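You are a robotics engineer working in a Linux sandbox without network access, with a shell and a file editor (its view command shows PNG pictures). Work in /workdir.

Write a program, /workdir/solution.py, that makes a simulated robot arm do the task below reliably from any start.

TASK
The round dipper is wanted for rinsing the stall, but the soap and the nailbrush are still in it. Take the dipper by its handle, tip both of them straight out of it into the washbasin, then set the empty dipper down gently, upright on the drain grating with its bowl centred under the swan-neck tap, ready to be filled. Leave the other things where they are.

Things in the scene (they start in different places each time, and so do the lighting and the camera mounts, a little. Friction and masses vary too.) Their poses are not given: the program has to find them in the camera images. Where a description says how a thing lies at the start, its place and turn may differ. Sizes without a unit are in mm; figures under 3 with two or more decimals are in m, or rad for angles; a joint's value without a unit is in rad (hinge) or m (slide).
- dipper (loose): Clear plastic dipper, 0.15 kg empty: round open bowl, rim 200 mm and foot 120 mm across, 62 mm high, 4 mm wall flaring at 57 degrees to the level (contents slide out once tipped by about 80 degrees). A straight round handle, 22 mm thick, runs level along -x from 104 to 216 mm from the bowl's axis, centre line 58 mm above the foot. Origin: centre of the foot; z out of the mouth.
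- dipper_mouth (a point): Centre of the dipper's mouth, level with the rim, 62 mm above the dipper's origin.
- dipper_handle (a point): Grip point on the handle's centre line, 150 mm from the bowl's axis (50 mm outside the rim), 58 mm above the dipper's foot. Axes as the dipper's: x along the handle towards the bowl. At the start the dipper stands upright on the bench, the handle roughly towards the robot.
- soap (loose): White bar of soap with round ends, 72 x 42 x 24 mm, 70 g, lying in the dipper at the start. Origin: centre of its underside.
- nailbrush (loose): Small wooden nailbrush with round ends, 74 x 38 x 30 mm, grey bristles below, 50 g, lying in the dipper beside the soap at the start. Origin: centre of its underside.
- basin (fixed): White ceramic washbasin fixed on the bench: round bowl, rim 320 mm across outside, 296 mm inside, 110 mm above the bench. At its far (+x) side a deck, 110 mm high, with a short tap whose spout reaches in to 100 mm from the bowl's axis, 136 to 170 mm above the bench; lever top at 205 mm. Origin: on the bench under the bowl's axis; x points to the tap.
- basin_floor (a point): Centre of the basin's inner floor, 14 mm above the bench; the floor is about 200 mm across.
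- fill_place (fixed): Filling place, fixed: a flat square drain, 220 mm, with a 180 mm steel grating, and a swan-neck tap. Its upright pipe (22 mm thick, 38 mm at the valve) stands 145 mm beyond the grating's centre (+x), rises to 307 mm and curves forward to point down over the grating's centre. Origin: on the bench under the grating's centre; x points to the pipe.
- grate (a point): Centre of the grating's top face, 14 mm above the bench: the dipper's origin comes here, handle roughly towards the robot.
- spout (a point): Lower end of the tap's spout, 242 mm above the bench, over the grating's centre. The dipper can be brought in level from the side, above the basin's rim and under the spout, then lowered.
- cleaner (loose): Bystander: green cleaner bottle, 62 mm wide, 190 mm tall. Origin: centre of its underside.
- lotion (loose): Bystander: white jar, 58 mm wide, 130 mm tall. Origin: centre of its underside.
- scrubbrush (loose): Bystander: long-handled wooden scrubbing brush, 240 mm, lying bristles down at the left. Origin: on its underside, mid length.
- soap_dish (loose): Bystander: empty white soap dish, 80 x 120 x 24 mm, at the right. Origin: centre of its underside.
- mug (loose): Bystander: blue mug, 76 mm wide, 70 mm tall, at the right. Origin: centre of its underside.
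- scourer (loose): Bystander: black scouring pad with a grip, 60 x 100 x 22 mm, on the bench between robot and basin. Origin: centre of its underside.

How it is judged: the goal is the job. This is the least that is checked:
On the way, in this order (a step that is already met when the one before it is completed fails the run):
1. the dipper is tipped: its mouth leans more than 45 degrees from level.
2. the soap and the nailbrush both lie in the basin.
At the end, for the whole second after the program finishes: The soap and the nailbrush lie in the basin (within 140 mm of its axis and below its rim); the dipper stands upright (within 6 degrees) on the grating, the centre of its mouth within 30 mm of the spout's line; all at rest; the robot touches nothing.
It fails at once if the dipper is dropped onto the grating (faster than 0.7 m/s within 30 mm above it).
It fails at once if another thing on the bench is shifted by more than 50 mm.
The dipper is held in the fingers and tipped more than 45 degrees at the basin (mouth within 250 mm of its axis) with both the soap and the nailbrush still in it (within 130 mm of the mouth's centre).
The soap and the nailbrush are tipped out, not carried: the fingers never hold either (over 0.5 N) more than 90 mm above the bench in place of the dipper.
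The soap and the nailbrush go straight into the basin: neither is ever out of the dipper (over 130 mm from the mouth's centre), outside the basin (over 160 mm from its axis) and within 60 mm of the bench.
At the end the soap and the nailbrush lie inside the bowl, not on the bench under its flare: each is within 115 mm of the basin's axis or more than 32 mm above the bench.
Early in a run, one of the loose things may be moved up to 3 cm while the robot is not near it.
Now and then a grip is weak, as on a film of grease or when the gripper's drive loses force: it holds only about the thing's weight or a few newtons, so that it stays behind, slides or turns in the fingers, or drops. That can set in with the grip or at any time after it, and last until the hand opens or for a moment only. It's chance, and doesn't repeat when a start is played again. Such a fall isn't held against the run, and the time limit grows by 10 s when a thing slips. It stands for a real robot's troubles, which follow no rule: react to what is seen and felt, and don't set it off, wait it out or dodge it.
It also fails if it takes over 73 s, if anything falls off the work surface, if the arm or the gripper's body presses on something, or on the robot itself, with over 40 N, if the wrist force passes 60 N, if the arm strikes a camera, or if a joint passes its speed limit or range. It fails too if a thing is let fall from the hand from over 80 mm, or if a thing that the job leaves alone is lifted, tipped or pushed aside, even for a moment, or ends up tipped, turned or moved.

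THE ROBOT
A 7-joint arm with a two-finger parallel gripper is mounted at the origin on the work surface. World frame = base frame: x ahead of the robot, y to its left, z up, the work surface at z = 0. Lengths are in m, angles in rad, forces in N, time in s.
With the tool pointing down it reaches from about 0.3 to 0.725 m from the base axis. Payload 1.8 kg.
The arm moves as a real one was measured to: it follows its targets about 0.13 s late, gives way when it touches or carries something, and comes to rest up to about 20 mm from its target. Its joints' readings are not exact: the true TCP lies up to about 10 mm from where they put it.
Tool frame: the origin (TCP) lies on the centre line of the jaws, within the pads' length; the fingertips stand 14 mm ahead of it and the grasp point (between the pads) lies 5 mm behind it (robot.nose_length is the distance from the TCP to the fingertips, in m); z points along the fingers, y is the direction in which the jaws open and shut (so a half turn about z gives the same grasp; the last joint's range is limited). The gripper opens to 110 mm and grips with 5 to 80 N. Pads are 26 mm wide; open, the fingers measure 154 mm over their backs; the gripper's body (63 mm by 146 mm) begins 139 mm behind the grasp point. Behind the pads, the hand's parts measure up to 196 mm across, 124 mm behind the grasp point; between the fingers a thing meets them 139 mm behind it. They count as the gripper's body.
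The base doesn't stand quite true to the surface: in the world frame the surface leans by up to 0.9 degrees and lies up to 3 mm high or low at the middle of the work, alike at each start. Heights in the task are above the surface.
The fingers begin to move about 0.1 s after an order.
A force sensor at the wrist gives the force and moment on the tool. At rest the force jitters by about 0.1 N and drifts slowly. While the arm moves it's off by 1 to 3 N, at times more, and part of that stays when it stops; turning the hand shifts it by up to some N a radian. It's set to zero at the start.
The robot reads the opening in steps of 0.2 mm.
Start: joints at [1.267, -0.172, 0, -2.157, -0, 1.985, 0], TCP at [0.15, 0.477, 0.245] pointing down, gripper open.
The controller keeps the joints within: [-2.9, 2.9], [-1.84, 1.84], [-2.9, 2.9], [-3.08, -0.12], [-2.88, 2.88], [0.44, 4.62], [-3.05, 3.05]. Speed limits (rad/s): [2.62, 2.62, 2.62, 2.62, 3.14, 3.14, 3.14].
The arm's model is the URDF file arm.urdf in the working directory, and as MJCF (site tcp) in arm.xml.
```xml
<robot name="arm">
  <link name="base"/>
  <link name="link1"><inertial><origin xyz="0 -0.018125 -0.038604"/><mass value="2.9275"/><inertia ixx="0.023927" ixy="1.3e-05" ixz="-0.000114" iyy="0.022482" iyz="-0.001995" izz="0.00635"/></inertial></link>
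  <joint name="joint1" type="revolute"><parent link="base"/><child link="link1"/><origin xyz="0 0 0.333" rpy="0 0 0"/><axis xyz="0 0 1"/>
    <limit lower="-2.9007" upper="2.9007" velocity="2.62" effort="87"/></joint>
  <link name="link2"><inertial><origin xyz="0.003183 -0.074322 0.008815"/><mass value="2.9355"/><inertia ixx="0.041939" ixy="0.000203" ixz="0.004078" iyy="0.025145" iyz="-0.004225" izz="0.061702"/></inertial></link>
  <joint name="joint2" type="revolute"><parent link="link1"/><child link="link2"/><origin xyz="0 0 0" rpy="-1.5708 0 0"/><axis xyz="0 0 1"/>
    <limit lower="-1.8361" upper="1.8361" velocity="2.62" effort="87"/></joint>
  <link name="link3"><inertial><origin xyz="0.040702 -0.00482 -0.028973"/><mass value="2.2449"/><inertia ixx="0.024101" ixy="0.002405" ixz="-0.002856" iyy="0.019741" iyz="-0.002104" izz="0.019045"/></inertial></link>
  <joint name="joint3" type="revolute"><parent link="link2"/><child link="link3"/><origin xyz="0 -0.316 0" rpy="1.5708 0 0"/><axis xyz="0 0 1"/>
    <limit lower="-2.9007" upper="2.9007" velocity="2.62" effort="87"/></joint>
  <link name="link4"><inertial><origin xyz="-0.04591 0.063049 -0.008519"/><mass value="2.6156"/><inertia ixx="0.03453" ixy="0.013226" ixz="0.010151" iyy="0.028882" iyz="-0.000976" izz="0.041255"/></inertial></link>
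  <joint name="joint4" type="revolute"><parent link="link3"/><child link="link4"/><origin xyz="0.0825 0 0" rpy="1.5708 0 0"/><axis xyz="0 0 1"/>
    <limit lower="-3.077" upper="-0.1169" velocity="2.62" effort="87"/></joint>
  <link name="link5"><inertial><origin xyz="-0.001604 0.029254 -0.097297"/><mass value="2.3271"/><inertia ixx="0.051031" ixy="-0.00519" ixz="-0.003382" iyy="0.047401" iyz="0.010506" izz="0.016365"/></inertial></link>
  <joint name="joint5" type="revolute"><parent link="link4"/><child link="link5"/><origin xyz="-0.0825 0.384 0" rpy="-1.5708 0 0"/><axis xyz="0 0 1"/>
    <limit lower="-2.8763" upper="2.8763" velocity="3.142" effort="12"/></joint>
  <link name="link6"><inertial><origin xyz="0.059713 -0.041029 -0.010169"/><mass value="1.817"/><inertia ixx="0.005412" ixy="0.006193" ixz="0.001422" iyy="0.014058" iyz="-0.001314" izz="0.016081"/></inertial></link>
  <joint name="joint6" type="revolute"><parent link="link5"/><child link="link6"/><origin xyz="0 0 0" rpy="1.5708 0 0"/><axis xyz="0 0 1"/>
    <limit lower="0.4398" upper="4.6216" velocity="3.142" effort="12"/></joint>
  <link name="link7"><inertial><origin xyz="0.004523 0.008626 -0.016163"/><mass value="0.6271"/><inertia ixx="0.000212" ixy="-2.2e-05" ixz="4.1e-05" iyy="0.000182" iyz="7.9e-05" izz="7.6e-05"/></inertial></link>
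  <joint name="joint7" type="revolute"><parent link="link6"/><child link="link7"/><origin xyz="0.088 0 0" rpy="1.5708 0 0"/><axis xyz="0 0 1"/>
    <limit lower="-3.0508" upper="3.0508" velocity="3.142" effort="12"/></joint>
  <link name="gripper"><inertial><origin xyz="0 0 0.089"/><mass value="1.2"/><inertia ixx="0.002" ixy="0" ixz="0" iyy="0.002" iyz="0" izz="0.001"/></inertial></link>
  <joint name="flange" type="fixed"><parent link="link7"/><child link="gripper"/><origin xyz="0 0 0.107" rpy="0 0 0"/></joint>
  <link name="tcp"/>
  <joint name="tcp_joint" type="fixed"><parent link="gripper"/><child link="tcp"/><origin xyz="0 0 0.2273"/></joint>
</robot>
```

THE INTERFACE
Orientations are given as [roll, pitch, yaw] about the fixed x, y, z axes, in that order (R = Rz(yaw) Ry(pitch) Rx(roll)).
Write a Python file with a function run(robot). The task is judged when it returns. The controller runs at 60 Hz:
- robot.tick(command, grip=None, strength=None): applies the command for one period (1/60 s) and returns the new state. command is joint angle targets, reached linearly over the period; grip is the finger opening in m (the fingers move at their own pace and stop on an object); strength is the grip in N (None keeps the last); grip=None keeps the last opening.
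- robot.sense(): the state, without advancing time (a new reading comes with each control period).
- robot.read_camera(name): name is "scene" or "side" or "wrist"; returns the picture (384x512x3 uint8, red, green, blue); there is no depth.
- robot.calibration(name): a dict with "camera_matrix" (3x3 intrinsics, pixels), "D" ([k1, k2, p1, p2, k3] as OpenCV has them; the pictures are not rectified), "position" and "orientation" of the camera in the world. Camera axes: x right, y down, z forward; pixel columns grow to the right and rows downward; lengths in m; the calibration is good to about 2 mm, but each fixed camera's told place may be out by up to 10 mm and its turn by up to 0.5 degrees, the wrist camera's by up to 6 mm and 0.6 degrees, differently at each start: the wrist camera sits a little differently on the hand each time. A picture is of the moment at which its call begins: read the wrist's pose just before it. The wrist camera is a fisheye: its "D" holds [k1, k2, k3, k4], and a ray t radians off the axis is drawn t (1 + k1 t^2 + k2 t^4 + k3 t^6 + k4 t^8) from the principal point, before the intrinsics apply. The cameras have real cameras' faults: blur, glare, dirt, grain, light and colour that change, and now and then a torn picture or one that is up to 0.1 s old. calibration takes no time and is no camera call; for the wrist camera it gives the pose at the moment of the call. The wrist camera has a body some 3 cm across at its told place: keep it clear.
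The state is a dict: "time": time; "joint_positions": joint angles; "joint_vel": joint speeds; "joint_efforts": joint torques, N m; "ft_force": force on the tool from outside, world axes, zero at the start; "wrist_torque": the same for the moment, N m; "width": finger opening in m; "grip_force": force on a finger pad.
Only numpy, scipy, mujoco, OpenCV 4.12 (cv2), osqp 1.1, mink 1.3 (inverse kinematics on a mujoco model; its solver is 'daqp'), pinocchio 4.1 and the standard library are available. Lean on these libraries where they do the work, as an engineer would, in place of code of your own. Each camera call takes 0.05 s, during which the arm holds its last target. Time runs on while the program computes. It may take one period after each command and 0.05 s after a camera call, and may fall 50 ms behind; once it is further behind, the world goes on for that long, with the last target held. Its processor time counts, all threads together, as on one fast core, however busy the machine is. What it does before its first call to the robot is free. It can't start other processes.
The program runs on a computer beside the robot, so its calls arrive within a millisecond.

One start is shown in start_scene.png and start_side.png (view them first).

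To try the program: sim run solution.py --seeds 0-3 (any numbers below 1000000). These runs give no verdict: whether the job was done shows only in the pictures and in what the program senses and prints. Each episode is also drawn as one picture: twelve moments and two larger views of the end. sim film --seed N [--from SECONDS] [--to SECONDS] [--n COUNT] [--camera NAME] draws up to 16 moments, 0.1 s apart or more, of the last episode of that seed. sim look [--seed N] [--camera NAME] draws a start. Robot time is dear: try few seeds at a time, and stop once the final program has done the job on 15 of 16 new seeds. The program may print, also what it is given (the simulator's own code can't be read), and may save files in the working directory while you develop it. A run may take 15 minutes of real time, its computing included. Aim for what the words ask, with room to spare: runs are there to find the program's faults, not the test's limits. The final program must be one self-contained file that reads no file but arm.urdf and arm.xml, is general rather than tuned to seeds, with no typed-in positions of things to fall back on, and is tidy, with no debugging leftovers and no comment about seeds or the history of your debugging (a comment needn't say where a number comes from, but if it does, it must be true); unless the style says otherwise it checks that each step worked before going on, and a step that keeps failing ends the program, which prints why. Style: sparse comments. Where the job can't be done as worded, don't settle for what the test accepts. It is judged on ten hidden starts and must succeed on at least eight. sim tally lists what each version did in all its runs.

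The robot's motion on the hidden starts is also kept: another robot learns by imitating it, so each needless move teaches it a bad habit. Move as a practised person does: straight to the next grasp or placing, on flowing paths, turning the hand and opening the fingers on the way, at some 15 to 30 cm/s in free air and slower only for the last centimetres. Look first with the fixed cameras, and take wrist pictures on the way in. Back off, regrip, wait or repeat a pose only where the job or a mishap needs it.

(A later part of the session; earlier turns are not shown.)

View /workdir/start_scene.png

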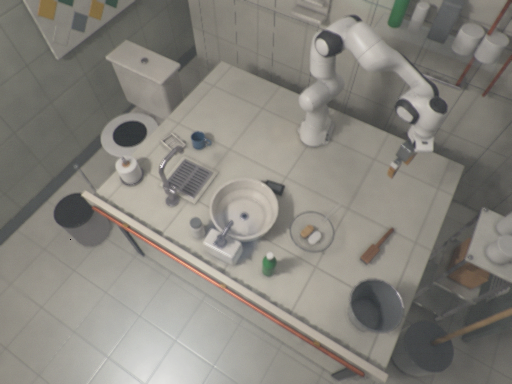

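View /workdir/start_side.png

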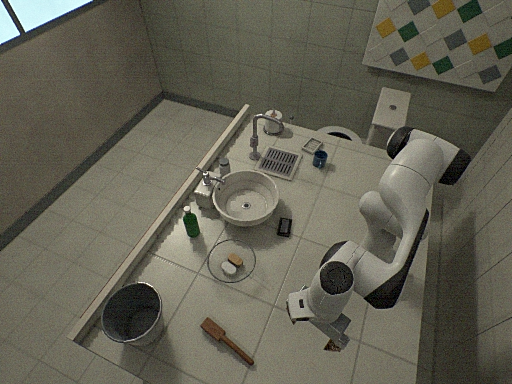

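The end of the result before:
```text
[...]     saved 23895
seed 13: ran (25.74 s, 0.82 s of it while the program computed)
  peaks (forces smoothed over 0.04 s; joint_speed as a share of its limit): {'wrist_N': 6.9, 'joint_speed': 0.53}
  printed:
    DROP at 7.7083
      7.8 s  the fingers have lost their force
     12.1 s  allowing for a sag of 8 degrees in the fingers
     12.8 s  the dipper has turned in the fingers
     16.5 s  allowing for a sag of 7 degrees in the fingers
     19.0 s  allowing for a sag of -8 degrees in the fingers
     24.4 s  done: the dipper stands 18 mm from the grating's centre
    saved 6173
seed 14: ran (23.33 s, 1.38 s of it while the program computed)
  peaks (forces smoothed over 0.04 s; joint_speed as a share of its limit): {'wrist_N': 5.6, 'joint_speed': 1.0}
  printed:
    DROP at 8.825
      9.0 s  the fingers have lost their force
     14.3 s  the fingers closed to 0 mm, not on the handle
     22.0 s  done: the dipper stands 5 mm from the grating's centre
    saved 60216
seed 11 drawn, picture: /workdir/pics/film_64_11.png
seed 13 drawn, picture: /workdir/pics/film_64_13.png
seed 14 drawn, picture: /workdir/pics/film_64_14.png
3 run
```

```bash
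cd /workdir && cat ends.py tr.py; python - <<'P'
import pickle,numpy as np
log,pics=pickle.load(open('d/r14.pkl','rb'))
lim=np.array([2.62]*4+[3.14]*3)
for i,(c,g,st) in enumerate(log):
    v=abs(st['joint_vel'])/lim
    if v.max()>.6: print(round(st['time'],3),v.round(2),((c-log[i-1][0])*60).round(2),st['joint_positions'].round(2))
P
python tr.py 14 8.6 17 10
```

View /workdir/pics/film_64_14.png

View /workdir/pics/film_64_13.png

```text
import sys,cv2,glob,os,numpy as np
ims=[]
for s in sys.argv[1:]:
    f=max(glob.glob(f'pics/film_*_{s}.png'),key=os.path.getmtime);im=cv2.imread(f)
    a=im[675:,600:][110:400,110:400];b=im[450:675,900:1200][70:190,70:220]
    t=np.hstack([cv2.resize(a,(400,400),interpolation=cv2.INTER_CUBIC),cv2.resize(b,(500,400),interpolation=cv2.INTER_CUBIC)[:,120:380]]);t=np.clip(t*max(1,120/t.mean()),0,255).astype(np.uint8)
    cv2.putText(t,s,(5,25),0,.9,(0,0,255),2);ims.append(t)
while len(ims)%3: ims.append(ims[0]*0)
cv2.imwrite('v.png',np.vstack([np.hstack(ims[i:i+3]) for i in range(0,len(ims),3)]))
import sys,pickle,numpy as np,mujoco
from solution import *
np.set_printoptions(precision=3,suppress=True,linewidth=220,floatmode='fixed',sign=' ')
log,pics=pickle.load(open(f'd/r{sys.argv[1]}.pkl','rb'))
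d=mujoco.MjData(MODEL)
def fk(q):
    d.qpos[:]=q;mujoco.mj_kinematics(MODEL,d);return d.site('tcp').xpos.copy(),d.site('tcp').xmat.reshape(3,3).copy()
if __name__=='__main__':
  a,b,k=float(sys.argv[2]),float(sys.argv[3]),int(sys.argv[4])
  for c,g,s in log[::k]:
    if a<=s['time']<=b:
        p,R=fk(s['joint_positions']);pc,_=fk(c);Rd=R@TOOL.T
        print('%.2f'%s['time'],p,(1000*(pc-p)).round().astype(int),Rotation.from_matrix(Rd).as_euler('xyz',degrees=True).round().astype(int),'F',s['ft_force'].round(1).tolist(),'M',(Rd.T@s['wrist_torque']).round(2).tolist(),'w%.1f g%.0f'%(s['width']*1000,s['grip_force']))
  if len(sys.argv)>5:
    for n,c,im,s in pics:
      if n=='wrist':
        p,R=fk(s['joint_positions']);print(R.T@(c['position']-p),Rotation.from_matrix(R.T@rot(c['orientation'])).as_euler('xyz',degrees=True))
11.642 [0.38 0.16 0.07 0.01 0.28 0.42 0.61] [ 0.86  0.56 -1.88  0.98  0.82  0.09 -1.93] [ 0.02 -0.44 -0.01 -2.69 -1.08  2.19  0.24]
11.658 [0.32 0.13 0.12 0.01 0.28 0.39 0.61] [ 0.99  0.39 -1.95  0.83  0.79  0.04 -1.9 ] [ 0.   -0.44 -0.01 -2.69 -1.06  2.21  0.2 ]
11.675 [0.26 0.11 0.18 0.02 0.28 0.34 0.61] [ 1.13  0.15 -2.04  0.61  0.75 -0.01 -1.87] [-0.01 -0.45 -0.02 -2.69 -1.05  2.23  0.17]
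11.692 [0.19 0.08 0.24 0.04 0.27 0.3  0.6 ] [ 1.28  0.06 -2.15  0.58  0.76 -0.1  -1.87] [-0.02 -0.45 -0.03 -2.68 -1.03  2.24  0.14]
11.792 [0.22 0.   0.61 0.16 0.26 0.07 0.6 ] [ 3.11 -0.1  -3.28  0.9   0.8  -1.03 -1.69] [-0.02 -0.46 -0.14 -2.66 -0.95  2.3  -0.05]
11.808 [0.29 0.   0.67 0.18 0.26 0.03 0.6 ] [ 2.13 -0.06 -2.7   0.83  0.93 -0.73 -1.84] [-0.01 -0.46 -0.17 -2.65 -0.94  2.3  -0.08]
11.825 [0.37 0.   0.74 0.2  0.26 0.01 0.6 ] [ 2.1   0.01 -2.65  0.87  0.98 -0.77 -1.84] [ 0.01 -0.46 -0.2  -2.64 -0.92  2.31 -0.11]
11.842 [0.44 0.   0.79 0.21 0.26 0.01 0.6 ] [ 2.38  0.   -2.58  1.11  1.09 -1.43 -1.8 ] [ 0.03 -0.46 -0.23 -2.63 -0.91  2.3  -0.14]
11.858 [0.51 0.   0.85 0.23 0.27 0.04 0.6 ] [ 2.36  0.07 -2.58  1.16  1.1  -1.25 -1.81] [ 0.05 -0.46 -0.27 -2.62 -0.9   2.3  -0.17]
11.875 [0.57 0.   0.89 0.25 0.28 0.08 0.6 ] [ 2.21  0.21 -2.62  1.13  1.07 -0.74 -1.83] [ 0.07 -0.46 -0.31 -2.61 -0.88  2.3  -0.2 ]
11.892 [0.63 0.   0.92 0.28 0.29 0.12 0.6 ] [ 2.27  0.45 -2.08  1.26  1.12 -0.85 -1.68] [ 0.1  -0.46 -0.35 -2.6  -0.87  2.3  -0.24]
11.908 [0.68 0.   0.95 0.3  0.29 0.15 0.61] [ 2.25  1.03 -1.09  1.46  1.24 -0.95 -1.38] [ 0.12 -0.46 -0.39 -2.59 -0.85  2.29 -0.27]
11.925 [0.72 0.   0.96 0.32 0.3  0.18 0.61] [ 2.16  1.41 -0.66  1.56  1.32 -0.91 -1.3 ] [ 0.16 -0.46 -0.43 -2.58 -0.84  2.28 -0.3 ]
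11.942 [0.75 0.   0.95 0.33 0.31 0.2  0.61] [ 2.1   1.09 -0.87  1.43  1.28 -0.87 -1.46] [ 0.19 -0.46 -0.47 -2.56 -0.82  2.27 -0.33]
11.958 [0.77 0.   0.92 0.34 0.31 0.22 0.62] [ 2.06  0.85 -1.04  1.32  1.25 -0.85 -1.59] [ 0.22 -0.46 -0.51 -2.55 -0.8   2.26 -0.36]
11.975 [0.79 0.   0.88 0.35 0.32 0.24 0.61] [ 2.03  0.79 -1.15  1.29  1.25 -0.81 -1.67] [ 0.25 -0.46 -0.55 -2.53 -0.79  2.25 -0.4 ]
11.992 [0.8  0.01 0.83 0.36 0.33 0.25 0.6 ] [ 1.16  0.5  -1.38  1.16  1.33 -0.6  -2.05] [ 0.29 -0.46 -0.59 -2.52 -0.77  2.24 -0.43]
12.008 [0.81 0.02 0.78 0.37 0.34 0.25 0.59] [ 0.77  0.41 -1.48  1.12  1.39 -0.53 -2.2 ] [ 0.32 -0.46 -0.62 -2.5  -0.75  2.22 -0.46]
12.025 [0.8  0.03 0.74 0.37 0.35 0.26 0.57] [ 0.74  0.46 -1.51  1.15  1.41 -0.57 -2.19] [ 0.36 -0.46 -0.65 -2.49 -0.74  2.21 -0.49]
12.042 [0.79 0.04 0.7  0.38 0.37 0.26 0.55] [ 0.82  0.57 -1.52  1.2   1.43 -0.62 -2.13] [ 0.39 -0.46 -0.69 -2.47 -0.72  2.19 -0.52]
12.058 [0.76 0.06 0.66 0.39 0.38 0.26 0.53] [ 0.92  0.69 -1.53  1.25  1.44 -0.68 -2.07] [ 0.43 -0.45 -0.72 -2.45 -0.7   2.18 -0.55]
12.075 [0.73 0.08 0.63 0.39 0.39 0.26 0.52] [ 0.99  0.81 -1.52  1.28  1.46 -0.72 -2.03] [ 0.46 -0.45 -0.74 -2.43 -0.68  2.17 -0.58]
12.092 [0.7  0.1  0.6  0.4  0.41 0.26 0.52] [ 0.89  0.98 -1.37  1.27  1.51 -0.7  -1.99] [ 0.49 -0.45 -0.77 -2.42 -0.66  2.15 -0.6 ]
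12.108 [0.66 0.12 0.58 0.41 0.41 0.26 0.52] [ 0.69  1.16 -1.15  1.21  1.57 -0.64 -1.96] [ 0.52 -0.44 -0.8  -2.4  -0.63  2.14 -0.63]
12.125 [0.63 0.14 0.56 0.41 0.42 0.25 0.52] [ 0.48  1.34 -0.94  1.14  1.64 -0.56 -1.94] [ 0.55 -0.44 -0.82 -2.38 -0.61  2.13 -0.66]
12.308 [0.01 0.51 0.16 0.31 0.57 0.1  0.6 ] [-2.07  1.92  1.22  0.33  2.05 -0.03 -2.  ] [ 0.71 -0.29 -1.01 -2.2  -0.33  2.02 -0.98]
12.325 [0.07 0.54 0.11 0.3  0.58 0.09 0.6 ] [-2.85  1.02  1.73  0.21  1.74 -0.16 -2.09] [ 0.71 -0.26 -1.02 -2.18 -0.3   2.01 -1.01]
12.342 [0.14 0.57 0.04 0.28 0.59 0.08 0.6 ] [-4.18  1.    2.68  1.33  1.94 -0.96 -2.39] [ 0.71 -0.24 -1.02 -2.17 -0.27  2.01 -1.05]
12.358 [0.23 0.59 0.03 0.27 0.6  0.07 0.6 ] [-3.08  1.32  1.98  2.6   1.88 -1.79 -2.22] [ 0.7  -0.21 -1.02 -2.16 -0.24  2.01 -1.08]
12.375 [0.33 0.61 0.12 0.27 0.6  0.08 0.6 ] [-3.45 -3.16  1.73 -0.55 -0.09 -0.78 -1.18] [ 0.68 -0.19 -1.02 -2.15 -0.21  2.   -1.11]
12.392 [0.44 0.62 0.21 0.29 0.59 0.09 0.6 ] [-3.66 -2.22  2.67 -1.69 -0.32  0.35 -0.52] [ 0.67 -0.16 -1.01 -2.13 -0.18  2.   -1.14]
12.408 [0.55 0.61 0.31 0.29 0.55 0.1  0.58] [-3.82 -1.57  3.2  -1.27 -0.26  0.24 -0.3 ] [ 0.65 -0.13 -1.   -2.12 -0.15  1.99 -1.17]
12.425 [0.67 0.58 0.41 0.29 0.48 0.1  0.55] [-3.07 -1.23  2.39 -0.99 -0.19  0.2  -0.28] [ 0.62 -0.11 -0.99 -2.11 -0.12  1.99 -1.2 ]
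12.442 [0.78 0.54 0.51 0.27 0.41 0.1  0.5 ] [-3.02 -1.03  2.46 -0.51 -0.2   0.05 -0.15] [ 0.59 -0.08 -0.97 -2.1  -0.1   1.98 -1.23]
12.458 [0.87 0.49 0.59 0.25 0.35 0.09 0.45] [-2.98 -0.93  2.54 -0.37 -0.26  0.06 -0.  ] [ 0.55 -0.06 -0.94 -2.08 -0.08  1.98 -1.25]
12.475 [0.94 0.43 0.67 0.22 0.28 0.08 0.4 ] [-2.94 -0.89  2.6  -0.36 -0.32  0.12  0.13] [ 0.51 -0.04 -0.91 -2.07 -0.06  1.97 -1.28]
12.492 [1.   0.38 0.73 0.19 0.22 0.06 0.35] [-2.91 -0.89  2.64 -0.39 -0.39  0.18  0.24] [ 0.47 -0.02 -0.88 -2.07 -0.05  1.97 -1.29]
12.508 [1.   0.32 0.73 0.15 0.17 0.05 0.3 ] [-2.69 -0.9   2.67 -0.42 -0.44  0.23  0.34] [ 0.43 -0.01 -0.85 -2.06 -0.04  1.97 -1.31]
12.525 [1.   0.26 0.74 0.12 0.11 0.03 0.25] [-2.56 -0.92  2.69 -0.45 -0.48  0.28  0.42] [ 0.38  0.   -0.82 -2.05 -0.03  1.96 -1.33]
12.542 [1.   0.2  0.76 0.08 0.07 0.01 0.2 ] [-2.55 -0.95  2.7  -0.51 -0.51  0.37  0.48] [ 0.34  0.01 -0.79 -2.05 -0.02  1.96 -1.34]
12.558 [1.   0.14 0.77 0.05 0.03 0.   0.16] [-2.56 -1.05  2.57 -0.78 -0.55  0.74  0.54] [ 0.29  0.02 -0.75 -2.05 -0.02  1.96 -1.35]
12.575 [1.   0.09 0.79 0.02 0.   0.   0.12] [-2.56 -1.22  2.51 -1.08 -0.59  0.97  0.59] [ 0.25  0.03 -0.72 -2.04 -0.02  1.96 -1.35]
12.592 [1.   0.04 0.81 0.01 0.   0.   0.09] [-2.52 -0.82  2.54 -0.74 -0.54  0.64  0.62] [ 0.21  0.03 -0.68 -2.04 -0.02  1.96 -1.36]
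12.608 [1.   0.01 0.82 0.03 0.   0.02 0.06] [-2.43  0.76  2.61 -0.01 -0.37  0.52  0.66] [ 0.16  0.03 -0.65 -2.04 -0.02  1.96 -1.36]
12.625 [1.   0.04 0.84 0.05 0.   0.04 0.03] [-2.43  1.18  2.62  0.24 -0.35  0.45  0.67] [ 0.12  0.03 -0.61 -2.05 -0.02  1.96 -1.37]
12.642 [1.   0.06 0.85 0.06 0.   0.05 0.  ] [-2.03  1.2   2.66  0.28 -0.5   0.41  0.84] [ 0.08  0.03 -0.58 -2.05 -0.02  1.97 -1.37]
12.658 [1.   0.07 0.87 0.07 0.02 0.06 0.  ] [-1.33  1.09  2.74  0.27 -0.47  0.37  0.95] [ 0.03  0.02 -0.54 -2.05 -0.02  1.97 -1.37]
12.675 [1.   0.08 0.9  0.07 0.04 0.07 0.  ] [-1.23  0.82  2.71  0.14 -0.37  0.37  0.71] [-0.01  0.02 -0.5  -2.05 -0.02  1.97 -1.37]
12.692 [1.   0.08 0.93 0.08 0.06 0.07 0.  ] [-1.36  0.55  2.56 -0.01 -0.26  0.39  0.48] [-0.05  0.02 -0.46 -2.06 -0.03  1.98 -1.37]
12.708 [1.   0.08 0.97 0.08 0.07 0.07 0.  ] [-1.77  0.23  1.71 -0.21  0.07  0.44 -0.06] [-0.1   0.01 -0.42 -2.06 -0.03  1.98 -1.37]
12.725 [1.   0.07 1.   0.08 0.07 0.08 0.  ] [-1.91  0.12  1.49 -0.27  0.16  0.46 -0.2 ] [-0.14  0.01 -0.38 -2.06 -0.03  1.98 -1.37]
12.742 [0.96 0.06 1.   0.08 0.05 0.08 0.02] [-1.92  0.1   1.5  -0.29  0.15  0.46 -0.17] [-0.19  0.01 -0.33 -2.07 -0.04  1.99 -1.37]
12.758 [0.95 0.05 1.   0.08 0.04 0.09 0.03] [-1.9   0.1   1.58 -0.29  0.11  0.47 -0.1 ] [-0.23  0.   -0.29 -2.07 -0.04  1.99 -1.36]
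12.775 [0.92 0.04 0.99 0.08 0.03 0.1  0.04] [-1.87  0.11  1.67 -0.29  0.06  0.47 -0.03] [-0.27  0.   -0.24 -2.07 -0.04  2.   -1.36]
12.792 [0.89 0.03 0.97 0.08 0.02 0.1  0.05] [-1.83  0.12  1.73 -0.29  0.01  0.48  0.04] [-0.31  0.   -0.2  -2.08 -0.04  2.   -1.36]
12.808 [0.86 0.02 0.95 0.09 0.01 0.11 0.06] [-1.8   0.13  1.76 -0.28 -0.04  0.48  0.11] [-0.35 -0.   -0.16 -2.08 -0.04  2.01 -1.36]
12.825 [0.83 0.01 0.92 0.09 0.01 0.12 0.06] [-1.77  0.15  1.79 -0.28 -0.1   0.48  0.17] [-0.38 -0.   -0.12 -2.09 -0.04  2.02 -1.35]
12.842 [0.8  0.   0.89 0.09 0.01 0.12 0.07] [-1.74  0.16  1.81 -0.27 -0.17  0.48  0.24] [-0.42 -0.   -0.08 -2.09 -0.04  2.02 -1.35]
12.858 [0.77 0.   0.86 0.1  0.02 0.13 0.07] [-1.05  0.18  1.2  -0.26 -0.28  0.48  0.34] [-0.45 -0.   -0.04 -2.09 -0.04  2.03 -1.35]
12.875 [0.75 0.   0.83 0.11 0.02 0.14 0.08] [ 1.25  0.21 -1.01 -0.25 -0.55  0.47  0.58] [-0.49 -0.   -0.   -2.1  -0.04  2.04 -1.34]
12.892 [0.7  0.   0.79 0.12 0.03 0.14 0.08] [ 1.22  0.22 -1.09 -0.23 -0.25  0.47  0.28] [-0.52 -0.    0.03 -2.1  -0.05  2.04 -1.34]
12.908 [0.62 0.   0.7  0.13 0.05 0.14 0.09] [ 1.09  0.22 -1.01 -0.22 -0.12  0.46  0.15] [-0.55 -0.    0.06 -2.11 -0.05  2.05 -1.33]
8.68 [ 0.405 -0.132  0.239] [-1  4 12] [-104   16   -9] F [-0.2, -0.2, -1.0] M [2.68, -0.93, 0.48] w18.1 g70
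8.89 [ 0.406 -0.131  0.241] [-5  3 21] [-103   16   -8] F [-0.4, -1.2, -2.4] M [2.72, -0.95, 0.49] w18.1 g70
9.06 [ 0.407 -0.127  0.244] [-11  -5 -18] [-96  14  -8] F [0.7, 1.7, 3.0] M [2.27, -0.79, 0.22] w35.6 g0
9.28 [ 0.402 -0.129  0.240] [-4 -1  3] [-97  16  -8] F [-1.7, -0.4, -0.7] M [2.58, -0.45, 0.26] w40.0 g0
9.44 [ 0.401 -0.129  0.239] [-4  1  9] [-96  16  -8] F [-0.4, -0.5, -0.8] M [2.24, -0.63, 0.23] w7.1 g0
9.61 [ 0.402 -0.128  0.238] [-3 -2 -3] [-94  15  -8] F [-0.5, 0.0, 1.1] M [2.1, -0.58, 0.22] w9.8 g0
9.78 [ 0.401 -0.128  0.237] [-3 -1  1] [-94  15  -8] F [-0.4, 0.0, 0.3] M [2.23, -0.65, 0.24] w56.5 g0
10.86 [ 0.401 -0.129  0.237] [ -6 -11   9] [-94  15  -8] F [0.3, 0.4, 0.0] M [2.2, -0.65, 0.22] w59.9 g0
11.03 [ 0.401 -0.135  0.232] [ -8 -19  16] [-90  15  -7] F [0.7, 1.2, -0.5] M [2.34, -0.62, 0.25] w59.9 g0
11.19 [ 0.408 -0.149  0.229] [ -8 -19  14] [-81  14  -1] F [0.4, 0.7, -0.5] M [2.28, -0.57, 0.23] w59.9 g0
11.36 [ 0.418 -0.166  0.229] [ -2 -14   6] [-68  13   6] F [0.2, 0.2, 2.2] M [2.04, -0.48, 0.2] w59.9 g0
11.53 [ 0.429 -0.182  0.231] [ 2 -9 -2] [-56  12  14] F [-1.3, 0.0, 0.7] M [1.8, -0.36, 0.17] w59.9 g0
11.69 [ 0.435 -0.196  0.227] [ 10 -19  -3] [-45  11  21] F [-0.4, 1.2, 1.0] M [1.69, -0.41, 0.14] w59.9 g0
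11.86 [ 0.435 -0.224  0.223] [ 4 -7 -8] [-34  12  26] F [-0.4, 0.9, 0.0] M [1.22, -0.22, 0.1] w59.9 g0
12.03 [ 0.439 -0.231  0.218] [ 33  31   3] [-21  11  33] F [-2.5, -3.9, 1.2] M [0.53, 0.25, 0.03] w59.9 g0
12.19 [ 0.456 -0.201  0.217] [ 22 -18   6] [-8 10 44] F [0.8, 2.3, 0.2] M [0.42, -0.46, 0.05] w59.9 g0
12.36 [ 0.466 -0.197  0.214] [ 13 -35 -31] [  1   8  50] F [0.4, 1.3, 1.5] M [-0.01, -0.24, 0.01] w59.9 g0
12.53 [ 0.466 -0.228  0.202] [-30 -30  15] [  5   9  52] F [3.6, -0.8, -0.1] M [-0.44, -0.29, -0.05] w59.9 g0
12.69 [ 0.448 -0.262  0.195] [  9  18   2] [  5   9  50] F [-2.1, -4.6, 0.7] M [-0.32, 0.46, -0.07] w59.9 g0
12.86 [ 0.455 -0.258  0.190] [ -1   4 -20] [  3   9  50] F [2.2, 1.0, 0.8] M [-0.28, -0.2, -0.04] w59.9 g0
13.03 [ 0.459 -0.248  0.168] [ -2  -3 -25] [  2  10  50] F [-0.2, 2.3, 0.2] M [-0.08, -0.28, -0.01] w59.9 g0
13.19 [ 0.457 -0.246  0.141] [  1  -6 -15] [  2  10  50] F [-0.2, 0.9, -0.4] M [-0.08, -0.16, -0.02] w59.9 g0
13.36 [ 0.457 -0.248  0.122] [ 1 -6  0] [  2  10  50] F [-0.1, 0.1, -1.4] M [-0.11, -0.18, -0.02] w59.9 g0
13.53 [ 0.456 -0.251  0.118] [ 2 -2  7] [  2  10  50] F [-0.4, -0.1, 0.3] M [-0.14, -0.14, -0.02] w59.9 g0
13.69 [ 0.456 -0.251  0.119] [ 3 -1  4] [  2  10  50] F [0.1, -0.0, -0.1] M [-0.15, -0.18, -0.02] w50.9 g0
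13.86 [ 0.456 -0.251  0.119] [ 3 -1  4] [  2  10  50] F [-0.0, 0.2, 0.1] M [-0.12, -0.18, -0.01] w3.6 g0
14.03 [ 0.456 -0.251  0.119] [ 3 -1  4] [  2  10  50] F [-0.1, 0.3, 0.1] M [-0.11, -0.15, -0.02] w0.5 g0
14.19 [ 0.456 -0.251  0.119] [ 3 -1  4] [  2  10  50] F [-0.2, 0.3, -0.1] M [-0.11, -0.17, -0.02] w0.5 g0
14.36 [ 0.456 -0.251  0.119] [ 3 -1  4] [  2  10  50] F [-0.1, 0.3, 0.1] M [-0.1, -0.17, -0.01] w0.5 g0
14.53 [ 0.456 -0.251  0.119] [ 3 -1  4] [  2  10  50] F [-0.1, 0.2, -0.1] M [-0.13, -0.17, -0.02] w26.4 g0
15.61 [ 0.456 -0.251  0.119] [ 2  0  8] [  2  10  50] F [-0.1, 0.3, -0.1] M [-0.11, -0.17, -0.01] w59.9 g0
15.78 [ 0.458 -0.253  0.125] [  0   4  47] [  2  10  50] F [-0.6, 0.6, -3.0] M [-0.15, -0.17, -0.01] w59.9 g0
15.94 [ 0.460 -0.253  0.160] [-1  6 34] [  2  10  50] F [-1.0, -0.2, 0.6] M [-0.14, -0.16, -0.02] w59.9 g0
16.11 [ 0.461 -0.253  0.188] [-8 13 -6] [  2  10  50] F [-0.1, -0.6, 2.9] M [-0.17, -0.09, -0.03] w59.9 g0
16.27 [ 0.457 -0.242  0.183] [-22  22   4] [  2  10  48] F [0.1, -0.6, -0.7] M [-0.29, -0.1, -0.02] w59.9 g0
16.44 [ 0.442 -0.222  0.178] [-25  17  10] [  2  12  37] F [0.7, -0.7, -0.3] M [-0.11, -0.25, -0.01] w59.9 g0
16.61 [ 0.425 -0.202  0.181] [-18   3   7] [  0  14  25] F [-0.1, 2.7, 0.1] M [0.12, -0.38, 0.01] w59.9 g0
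16.77 [ 0.416 -0.193  0.183] [-7 -5 -2] [  0  16  18] F [-0.1, 1.0, 0.8] M [0.13, -0.42, 0.02] w59.9 g0
16.94 [ 0.414 -0.193  0.177] [ -2  -6 -21] [  0  16  17] F [0.1, -0.0, 1.6] M [0.01, -0.4, 0.01] w59.9 g0
```

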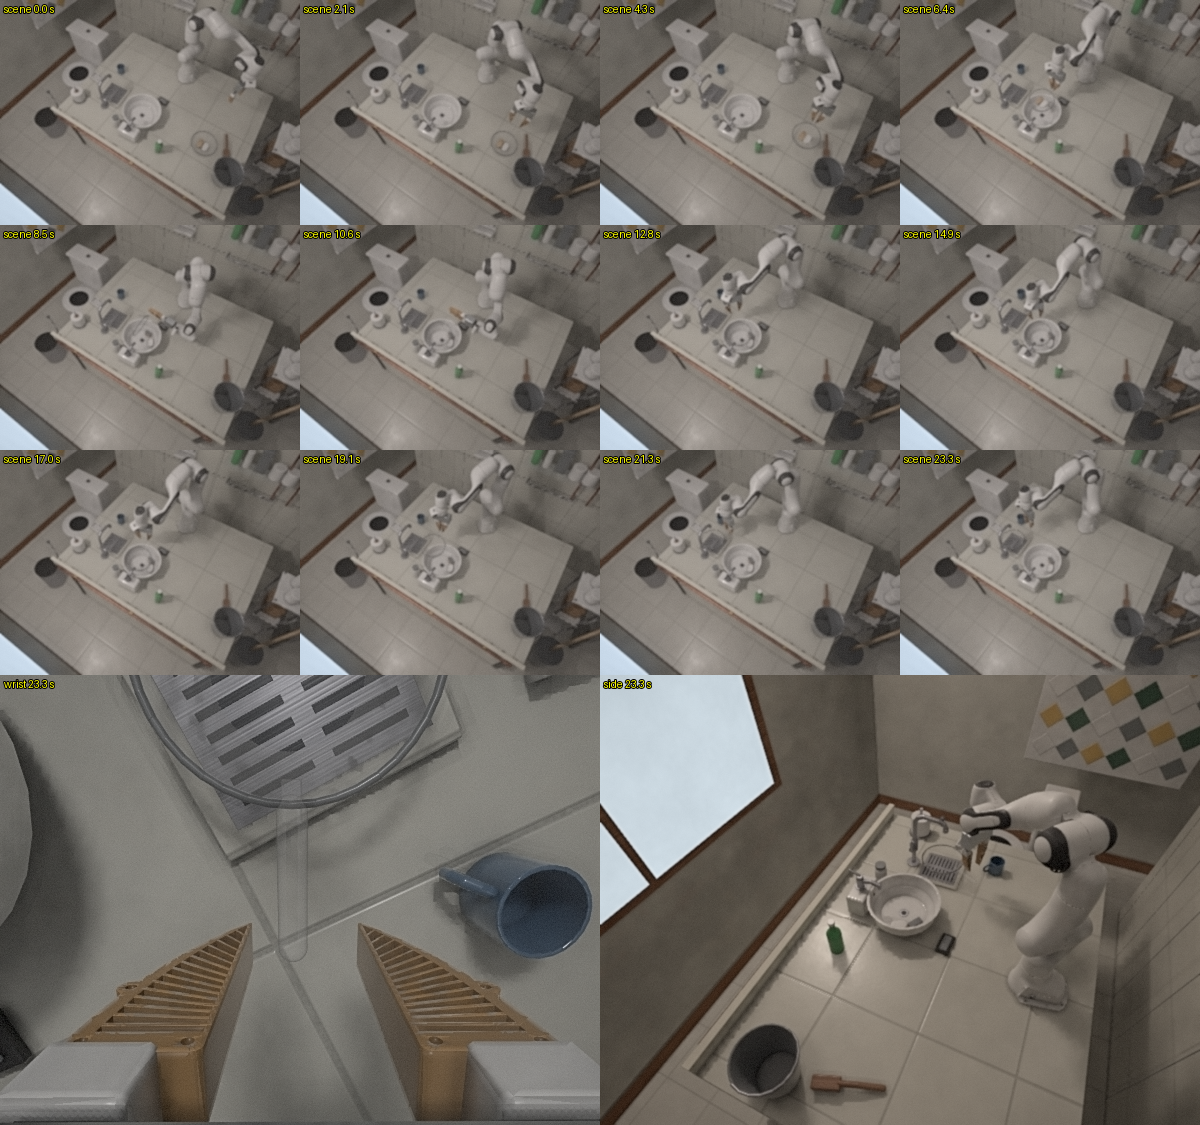

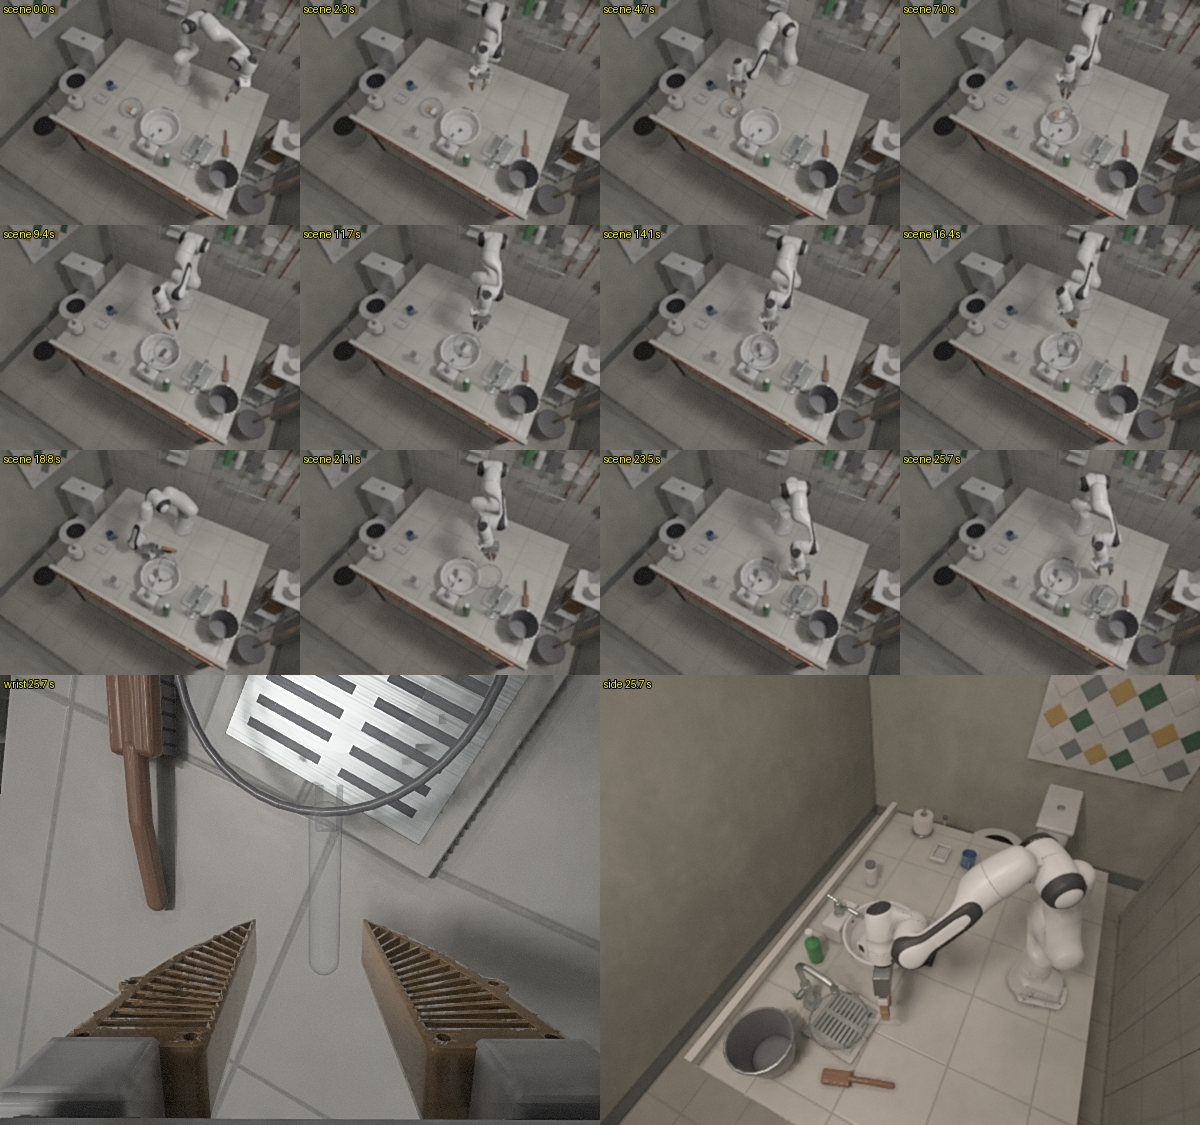

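```bash
cd /workdir && python - <<'P'
import pickle,numpy as np
for s in [10,11,12,13,100,101,102,103,104,105,106,107,20,21,22,23]:
    log,pics=pickle.load(open(f'd/r{s}.pkl','rb'))
    v=np.array([st['joint_vel'] for c,g,st in log]);q=np.array([st['joint_positions'] for c,g,st in log])
    print(s,abs(v).max(0).round(2),abs(q[:,2]).max().round(2))
P
python tr.py 13 7.6 20 12
```

```text
10 [1.03 1.02 0.21 0.7  1.65 0.86 1.43] 0.03
11 [1.15 1.25 0.16 0.88 1.64 0.98 1.79] 0.02
12 [1.02 1.28 0.17 1.15 1.36 1.02 1.46] 0.02
13 [1.04 1.19 0.14 0.74 1.47 1.18 1.67] 0.02
100 [0.91 1.09 0.15 0.89 1.22 1.1  1.33] 0.02
101 [1.04 1.11 0.17 0.7  1.58 1.04 1.64] 0.02
102 [1.03 1.   0.14 0.78 1.29 1.1  1.34] 0.02
103 [0.88 1.08 0.15 0.81 1.19 1.13 1.28] 0.02
104 [0.89 1.   0.14 0.96 1.34 1.11 1.35] 0.02
105 [1.11 1.04 0.18 0.73 1.56 1.05 1.58] 0.02
106 [0.83 0.95 0.14 0.77 1.36 1.13 1.29] 0.02
107 [1.07 0.81 0.14 0.86 1.09 1.08 1.07] 0.01
20 [1.1  1.21 0.16 0.85 1.59 1.02 1.71] 0.02
21 [0.86 1.04 0.14 0.61 1.16 0.85 1.12] 0.02
22 [1.07 1.12 0.16 0.99 1.35 1.05 1.52] 0.02
23 [1.01 1.03 0.14 0.69 1.5  1.04 1.54] 0.02
7.66 [ 0.408  0.102  0.207] [ 16   5  10] [ 15   2   7] F [1.1, 0.3, -1.8] M [-0.91, 0.5, -0.21] w18.1 g70
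7.91 [ 0.411  0.105  0.209] [-9 32 22] [ 28   4   9] F [3.1, -4.0, -2.0] M [-1.45, -0.1, -0.15] w35.6 g0
8.22 [ 0.409  0.121  0.213] [ 2 -6  3] [ 27   4  10] F [1.1, 0.5, 0.5] M [-0.92, 0.04, -0.09] w40.0 g0
8.42 [ 0.409  0.110  0.208] [ -3 -16   2] [ 22   5  10] F [2.4, 2.5, 1.3] M [-0.9, -0.09, -0.07] w1.8 g0
8.62 [ 0.408  0.108  0.207] [ 0  0  5] [ 22   5   9] F [1.6, 0.4, 0.3] M [-0.85, -0.08, -0.09] w45.5 g0
9.74 [ 0.409  0.107  0.207] [-1  4 -2] [ 22   5   9] F [1.5, 0.2, 0.8] M [-0.85, -0.03, -0.08] w59.9 g0
9.94 [ 0.408  0.112  0.200] [  0  11 -24] [ 20   6   8] F [1.2, -0.8, 2.0] M [-0.81, -0.04, -0.1] w59.9 g0
10.14 [ 0.405  0.121  0.170] [  9   7 -30] [ 14   9   4] F [2.4, 0.0, 1.2] M [-0.5, -0.21, -0.06] w59.9 g0
10.34 [ 0.401  0.129  0.135] [  9  -3 -10] [ 7 13 -1] F [1.4, 1.0, 0.4] M [-0.14, -0.32, -0.03] w59.9 g0
10.54 [ 0.401  0.131  0.119] [ 2 -5 10] [ 4 14 -4] F [1.9, 1.7, -0.2] M [-0.06, -0.45, -0.03] w59.9 g0
10.74 [ 0.402  0.131  0.120] [-3 -1  9] [ 4 14 -4] F [2.0, 1.3, 0.2] M [-0.08, -0.41, -0.04] w59.9 g0
10.94 [ 0.402  0.131  0.120] [-3 -1  8] [ 4 14 -4] F [2.1, 1.4, 0.1] M [-0.07, -0.5, -0.2] w18.3 g69
11.24 [ 0.402  0.131  0.123] [-15  -1  29] [ 4 14 -4] F [3.8, 0.9, -2.7] M [-0.11, -0.71, -0.02] w16.5 g49
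11.44 [ 0.399  0.132  0.145] [-13  -3  41] [ 1 10 -3] F [2.6, 2.0, -3.9] M [0.03, 0.3, -0.03] w15.4 g70
11.69 [ 0.394  0.132  0.190] [ 3 -8 20] [-2  3 -3] F [0.6, 1.1, -2.1] M [0.2, 0.55, -0.03] w15.3 g70
11.94 [ 0.391  0.119  0.203] [  2 -23   4] [-3  1  0] F [1.6, 2.9, -2.2] M [0.32, 0.63, -0.03] w15.3 g70
12.19 [ 0.390  0.096  0.199] [ 20   9  13] [ 4  3  8] F [1.1, -0.5, -2.8] M [-0.71, 0.61, -0.19] w15.3 g70
12.39 [ 0.396  0.104  0.204] [ 16   7  11] [ 16   4   8] F [1.1, 0.6, -2.0] M [-0.86, 0.43, -0.19] w15.3 g70
12.64 [ 0.397  0.109  0.207] [ 13   6  12] [ 30   6   9] F [1.9, 0.1, -2.5] M [-1.66, 0.22, -0.33] w15.3 g70
12.89 [ 0.395  0.111  0.209] [-8 28 28] [ 44   9   9] F [3.3, -5.1, -4.3] M [-2.66, -0.21, -0.54] w15.3 g70
13.24 [ 0.398  0.119  0.217] [-1 -2 10] [ 44   8  10] F [1.8, -1.3, -2.3] M [-2.36, 0.12, -0.49] w15.3 g70
13.44 [ 0.399  0.114  0.215] [  1   2  12] [ 40   8  10] F [1.2, -2.0, -3.7] M [-2.19, 0.11, -0.46] w15.3 g70
13.64 [ 0.401  0.102  0.203] [ 8 -5  0] [ 28   9  11] F [1.9, -0.8, -3.8] M [-1.54, 0.09, -0.32] w15.3 g70
13.84 [ 0.404  0.086  0.185] [ 12 -16 -14] [ 11  11  11] F [2.4, 1.4, -1.6] M [-0.57, -0.0, -0.15] w15.3 g70
14.04 [ 0.404  0.070  0.163] [  7 -13 -10] [  1  13  11] F [1.8, 2.3, -2.5] M [-0.03, -0.1, -0.05] w15.3 g70
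14.24 [ 0.404  0.064  0.141] [ 7 -1 -5] [-1 14 10] F [1.2, 0.9, -2.9] M [0.07, -0.09, 0.01] w15.3 g70
14.44 [ 0.406  0.064  0.131] [ 5  1  0] [-1 13 10] F [1.0, 1.3, -0.8] M [0.05, -0.19, -0.02] w20.4 g5
14.64 [ 0.407  0.064  0.130] [ 3  1  6] [-1 13 10] F [1.2, 1.0, -0.8] M [0.03, -0.23, -0.02] w20.4 g5
14.84 [ 0.407  0.064  0.130] [ 2  1  5] [-1 13 10] F [1.6, 1.2, 0.1] M [0.05, -0.37, -0.03] w29.6 g0
15.04 [ 0.407  0.064  0.130] [ 2  0  4] [-1 13 10] F [1.5, 1.4, -0.1] M [0.06, -0.35, -0.02] w44.7 g0
15.24 [ 0.407  0.064  0.130] [ 1 -1  2] [-1 13 10] F [2.0, 1.5, -0.3] M [0.01, -0.45, -0.06] w15.3 g70
15.54 [ 0.408  0.063  0.131] [-8 -7 26] [  0  13  10] F [1.7, 2.7, -2.7] M [0.08, -0.48, -0.02] w15.3 g70
15.74 [ 0.405  0.058  0.150] [-6  1 45] [  6  12  10] F [1.5, 0.8, -4.4] M [-0.4, 0.16, -0.13] w15.3 g70
15.99 [ 0.402  0.055  0.191] [  0  15  25] [ 14   8  10] F [1.4, -0.1, -1.7] M [-0.87, 0.22, -0.18] w15.3 g70
16.24 [ 0.395  0.073  0.205] [-8 38  6] [ 17   7  11] F [1.0, -2.5, -2.5] M [-1.3, 0.25, -0.28] w15.3 g70
16.44 [ 0.388  0.112  0.204] [21 -6  9] [ 19   8  11] F [0.6, 5.2, -2.2] M [-0.48, 0.36, -0.1] w15.3 g70
16.74 [ 0.396  0.108  0.206] [ 16   5  12] [ 33   8  10] F [2.0, -1.4, -2.7] M [-2.07, 0.12, -0.48] w15.3 g70
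16.94 [ 0.398  0.108  0.209] [ 13   9  16] [ 46   9  11] F [2.9, -1.8, -2.3] M [-2.51, -0.01, -0.51] w15.3 g70
17.19 [ 0.398  0.117  0.214] [ 12   2  17] [ 60  10  13] F [1.4, -1.0, -3.1] M [-2.93, -0.2, -0.6] w15.3 g71
17.44 [ 0.399  0.119  0.220] [12 -1 19] [ 75  11  13] F [1.8, -2.6, -3.6] M [-3.36, -0.45, -0.71] w15.3 g71
17.64 [ 0.400  0.119  0.228] [11 -5 19] [ 87  11  14] F [1.6, -2.1, -3.5] M [-3.24, -0.44, -0.64] w15.3 g70
17.89 [ 0.403  0.118  0.239] [ 9 -7 14] [ 103   12   14] F [1.9, -3.5, -2.8] M [-2.78, -0.61, -0.46] w15.1 g70
18.14 [ 0.405  0.117  0.246] [ 7 -7 20] [ 117   12   15] F [2.1, -3.0, -4.8] M [-2.64, -0.83, -0.44] w15.1 g71
18.34 [ 0.407  0.114  0.251] [ 4 -6 16] [ 123   13   15] F [1.7, -1.8, -4.7] M [-2.46, -0.83, -0.44] w15.1 g70
18.59 [ 0.407  0.112  0.252] [-2 -3  9] [ 123   13   15] F [1.9, -2.8, -3.8] M [-2.34, -0.83, -0.4] w15.1 g70
18.84 [ 0.407  0.111  0.252] [-7 -6 15] [ 123   13   15] F [1.7, -2.0, -4.7] M [-2.45, -0.84, -0.42] w15.1 g70
19.04 [ 0.406  0.108  0.248] [-11   2  17] [ 116   12   14] F [1.5, -3.0, -5.4] M [-2.72, -0.7, -0.48] w15.1 g70
19.29 [ 0.407  0.107  0.244] [-22  17   0] [ 96  10  13] F [3.2, -3.8, -0.9] M [-2.81, -0.54, -0.48] w15.1 g70
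19.54 [ 0.399  0.118  0.232] [-20   6  -5] [ 74   7  12] F [1.1, -2.6, -1.8] M [-2.71, -0.2, -0.44] w15.1 g71
19.74 [ 0.393  0.122  0.217] [-13  -2   0] [ 58   6  12] F [1.2, -1.4, -1.2] M [-2.47, 0.03, -0.39] w15.1 g70
19.99 [ 0.391  0.117  0.203] [-6 -1  1] [ 36   3  10] F [2.5, -0.1, -0.5] M [-1.78, 0.23, -0.29] w15.1 g70
```

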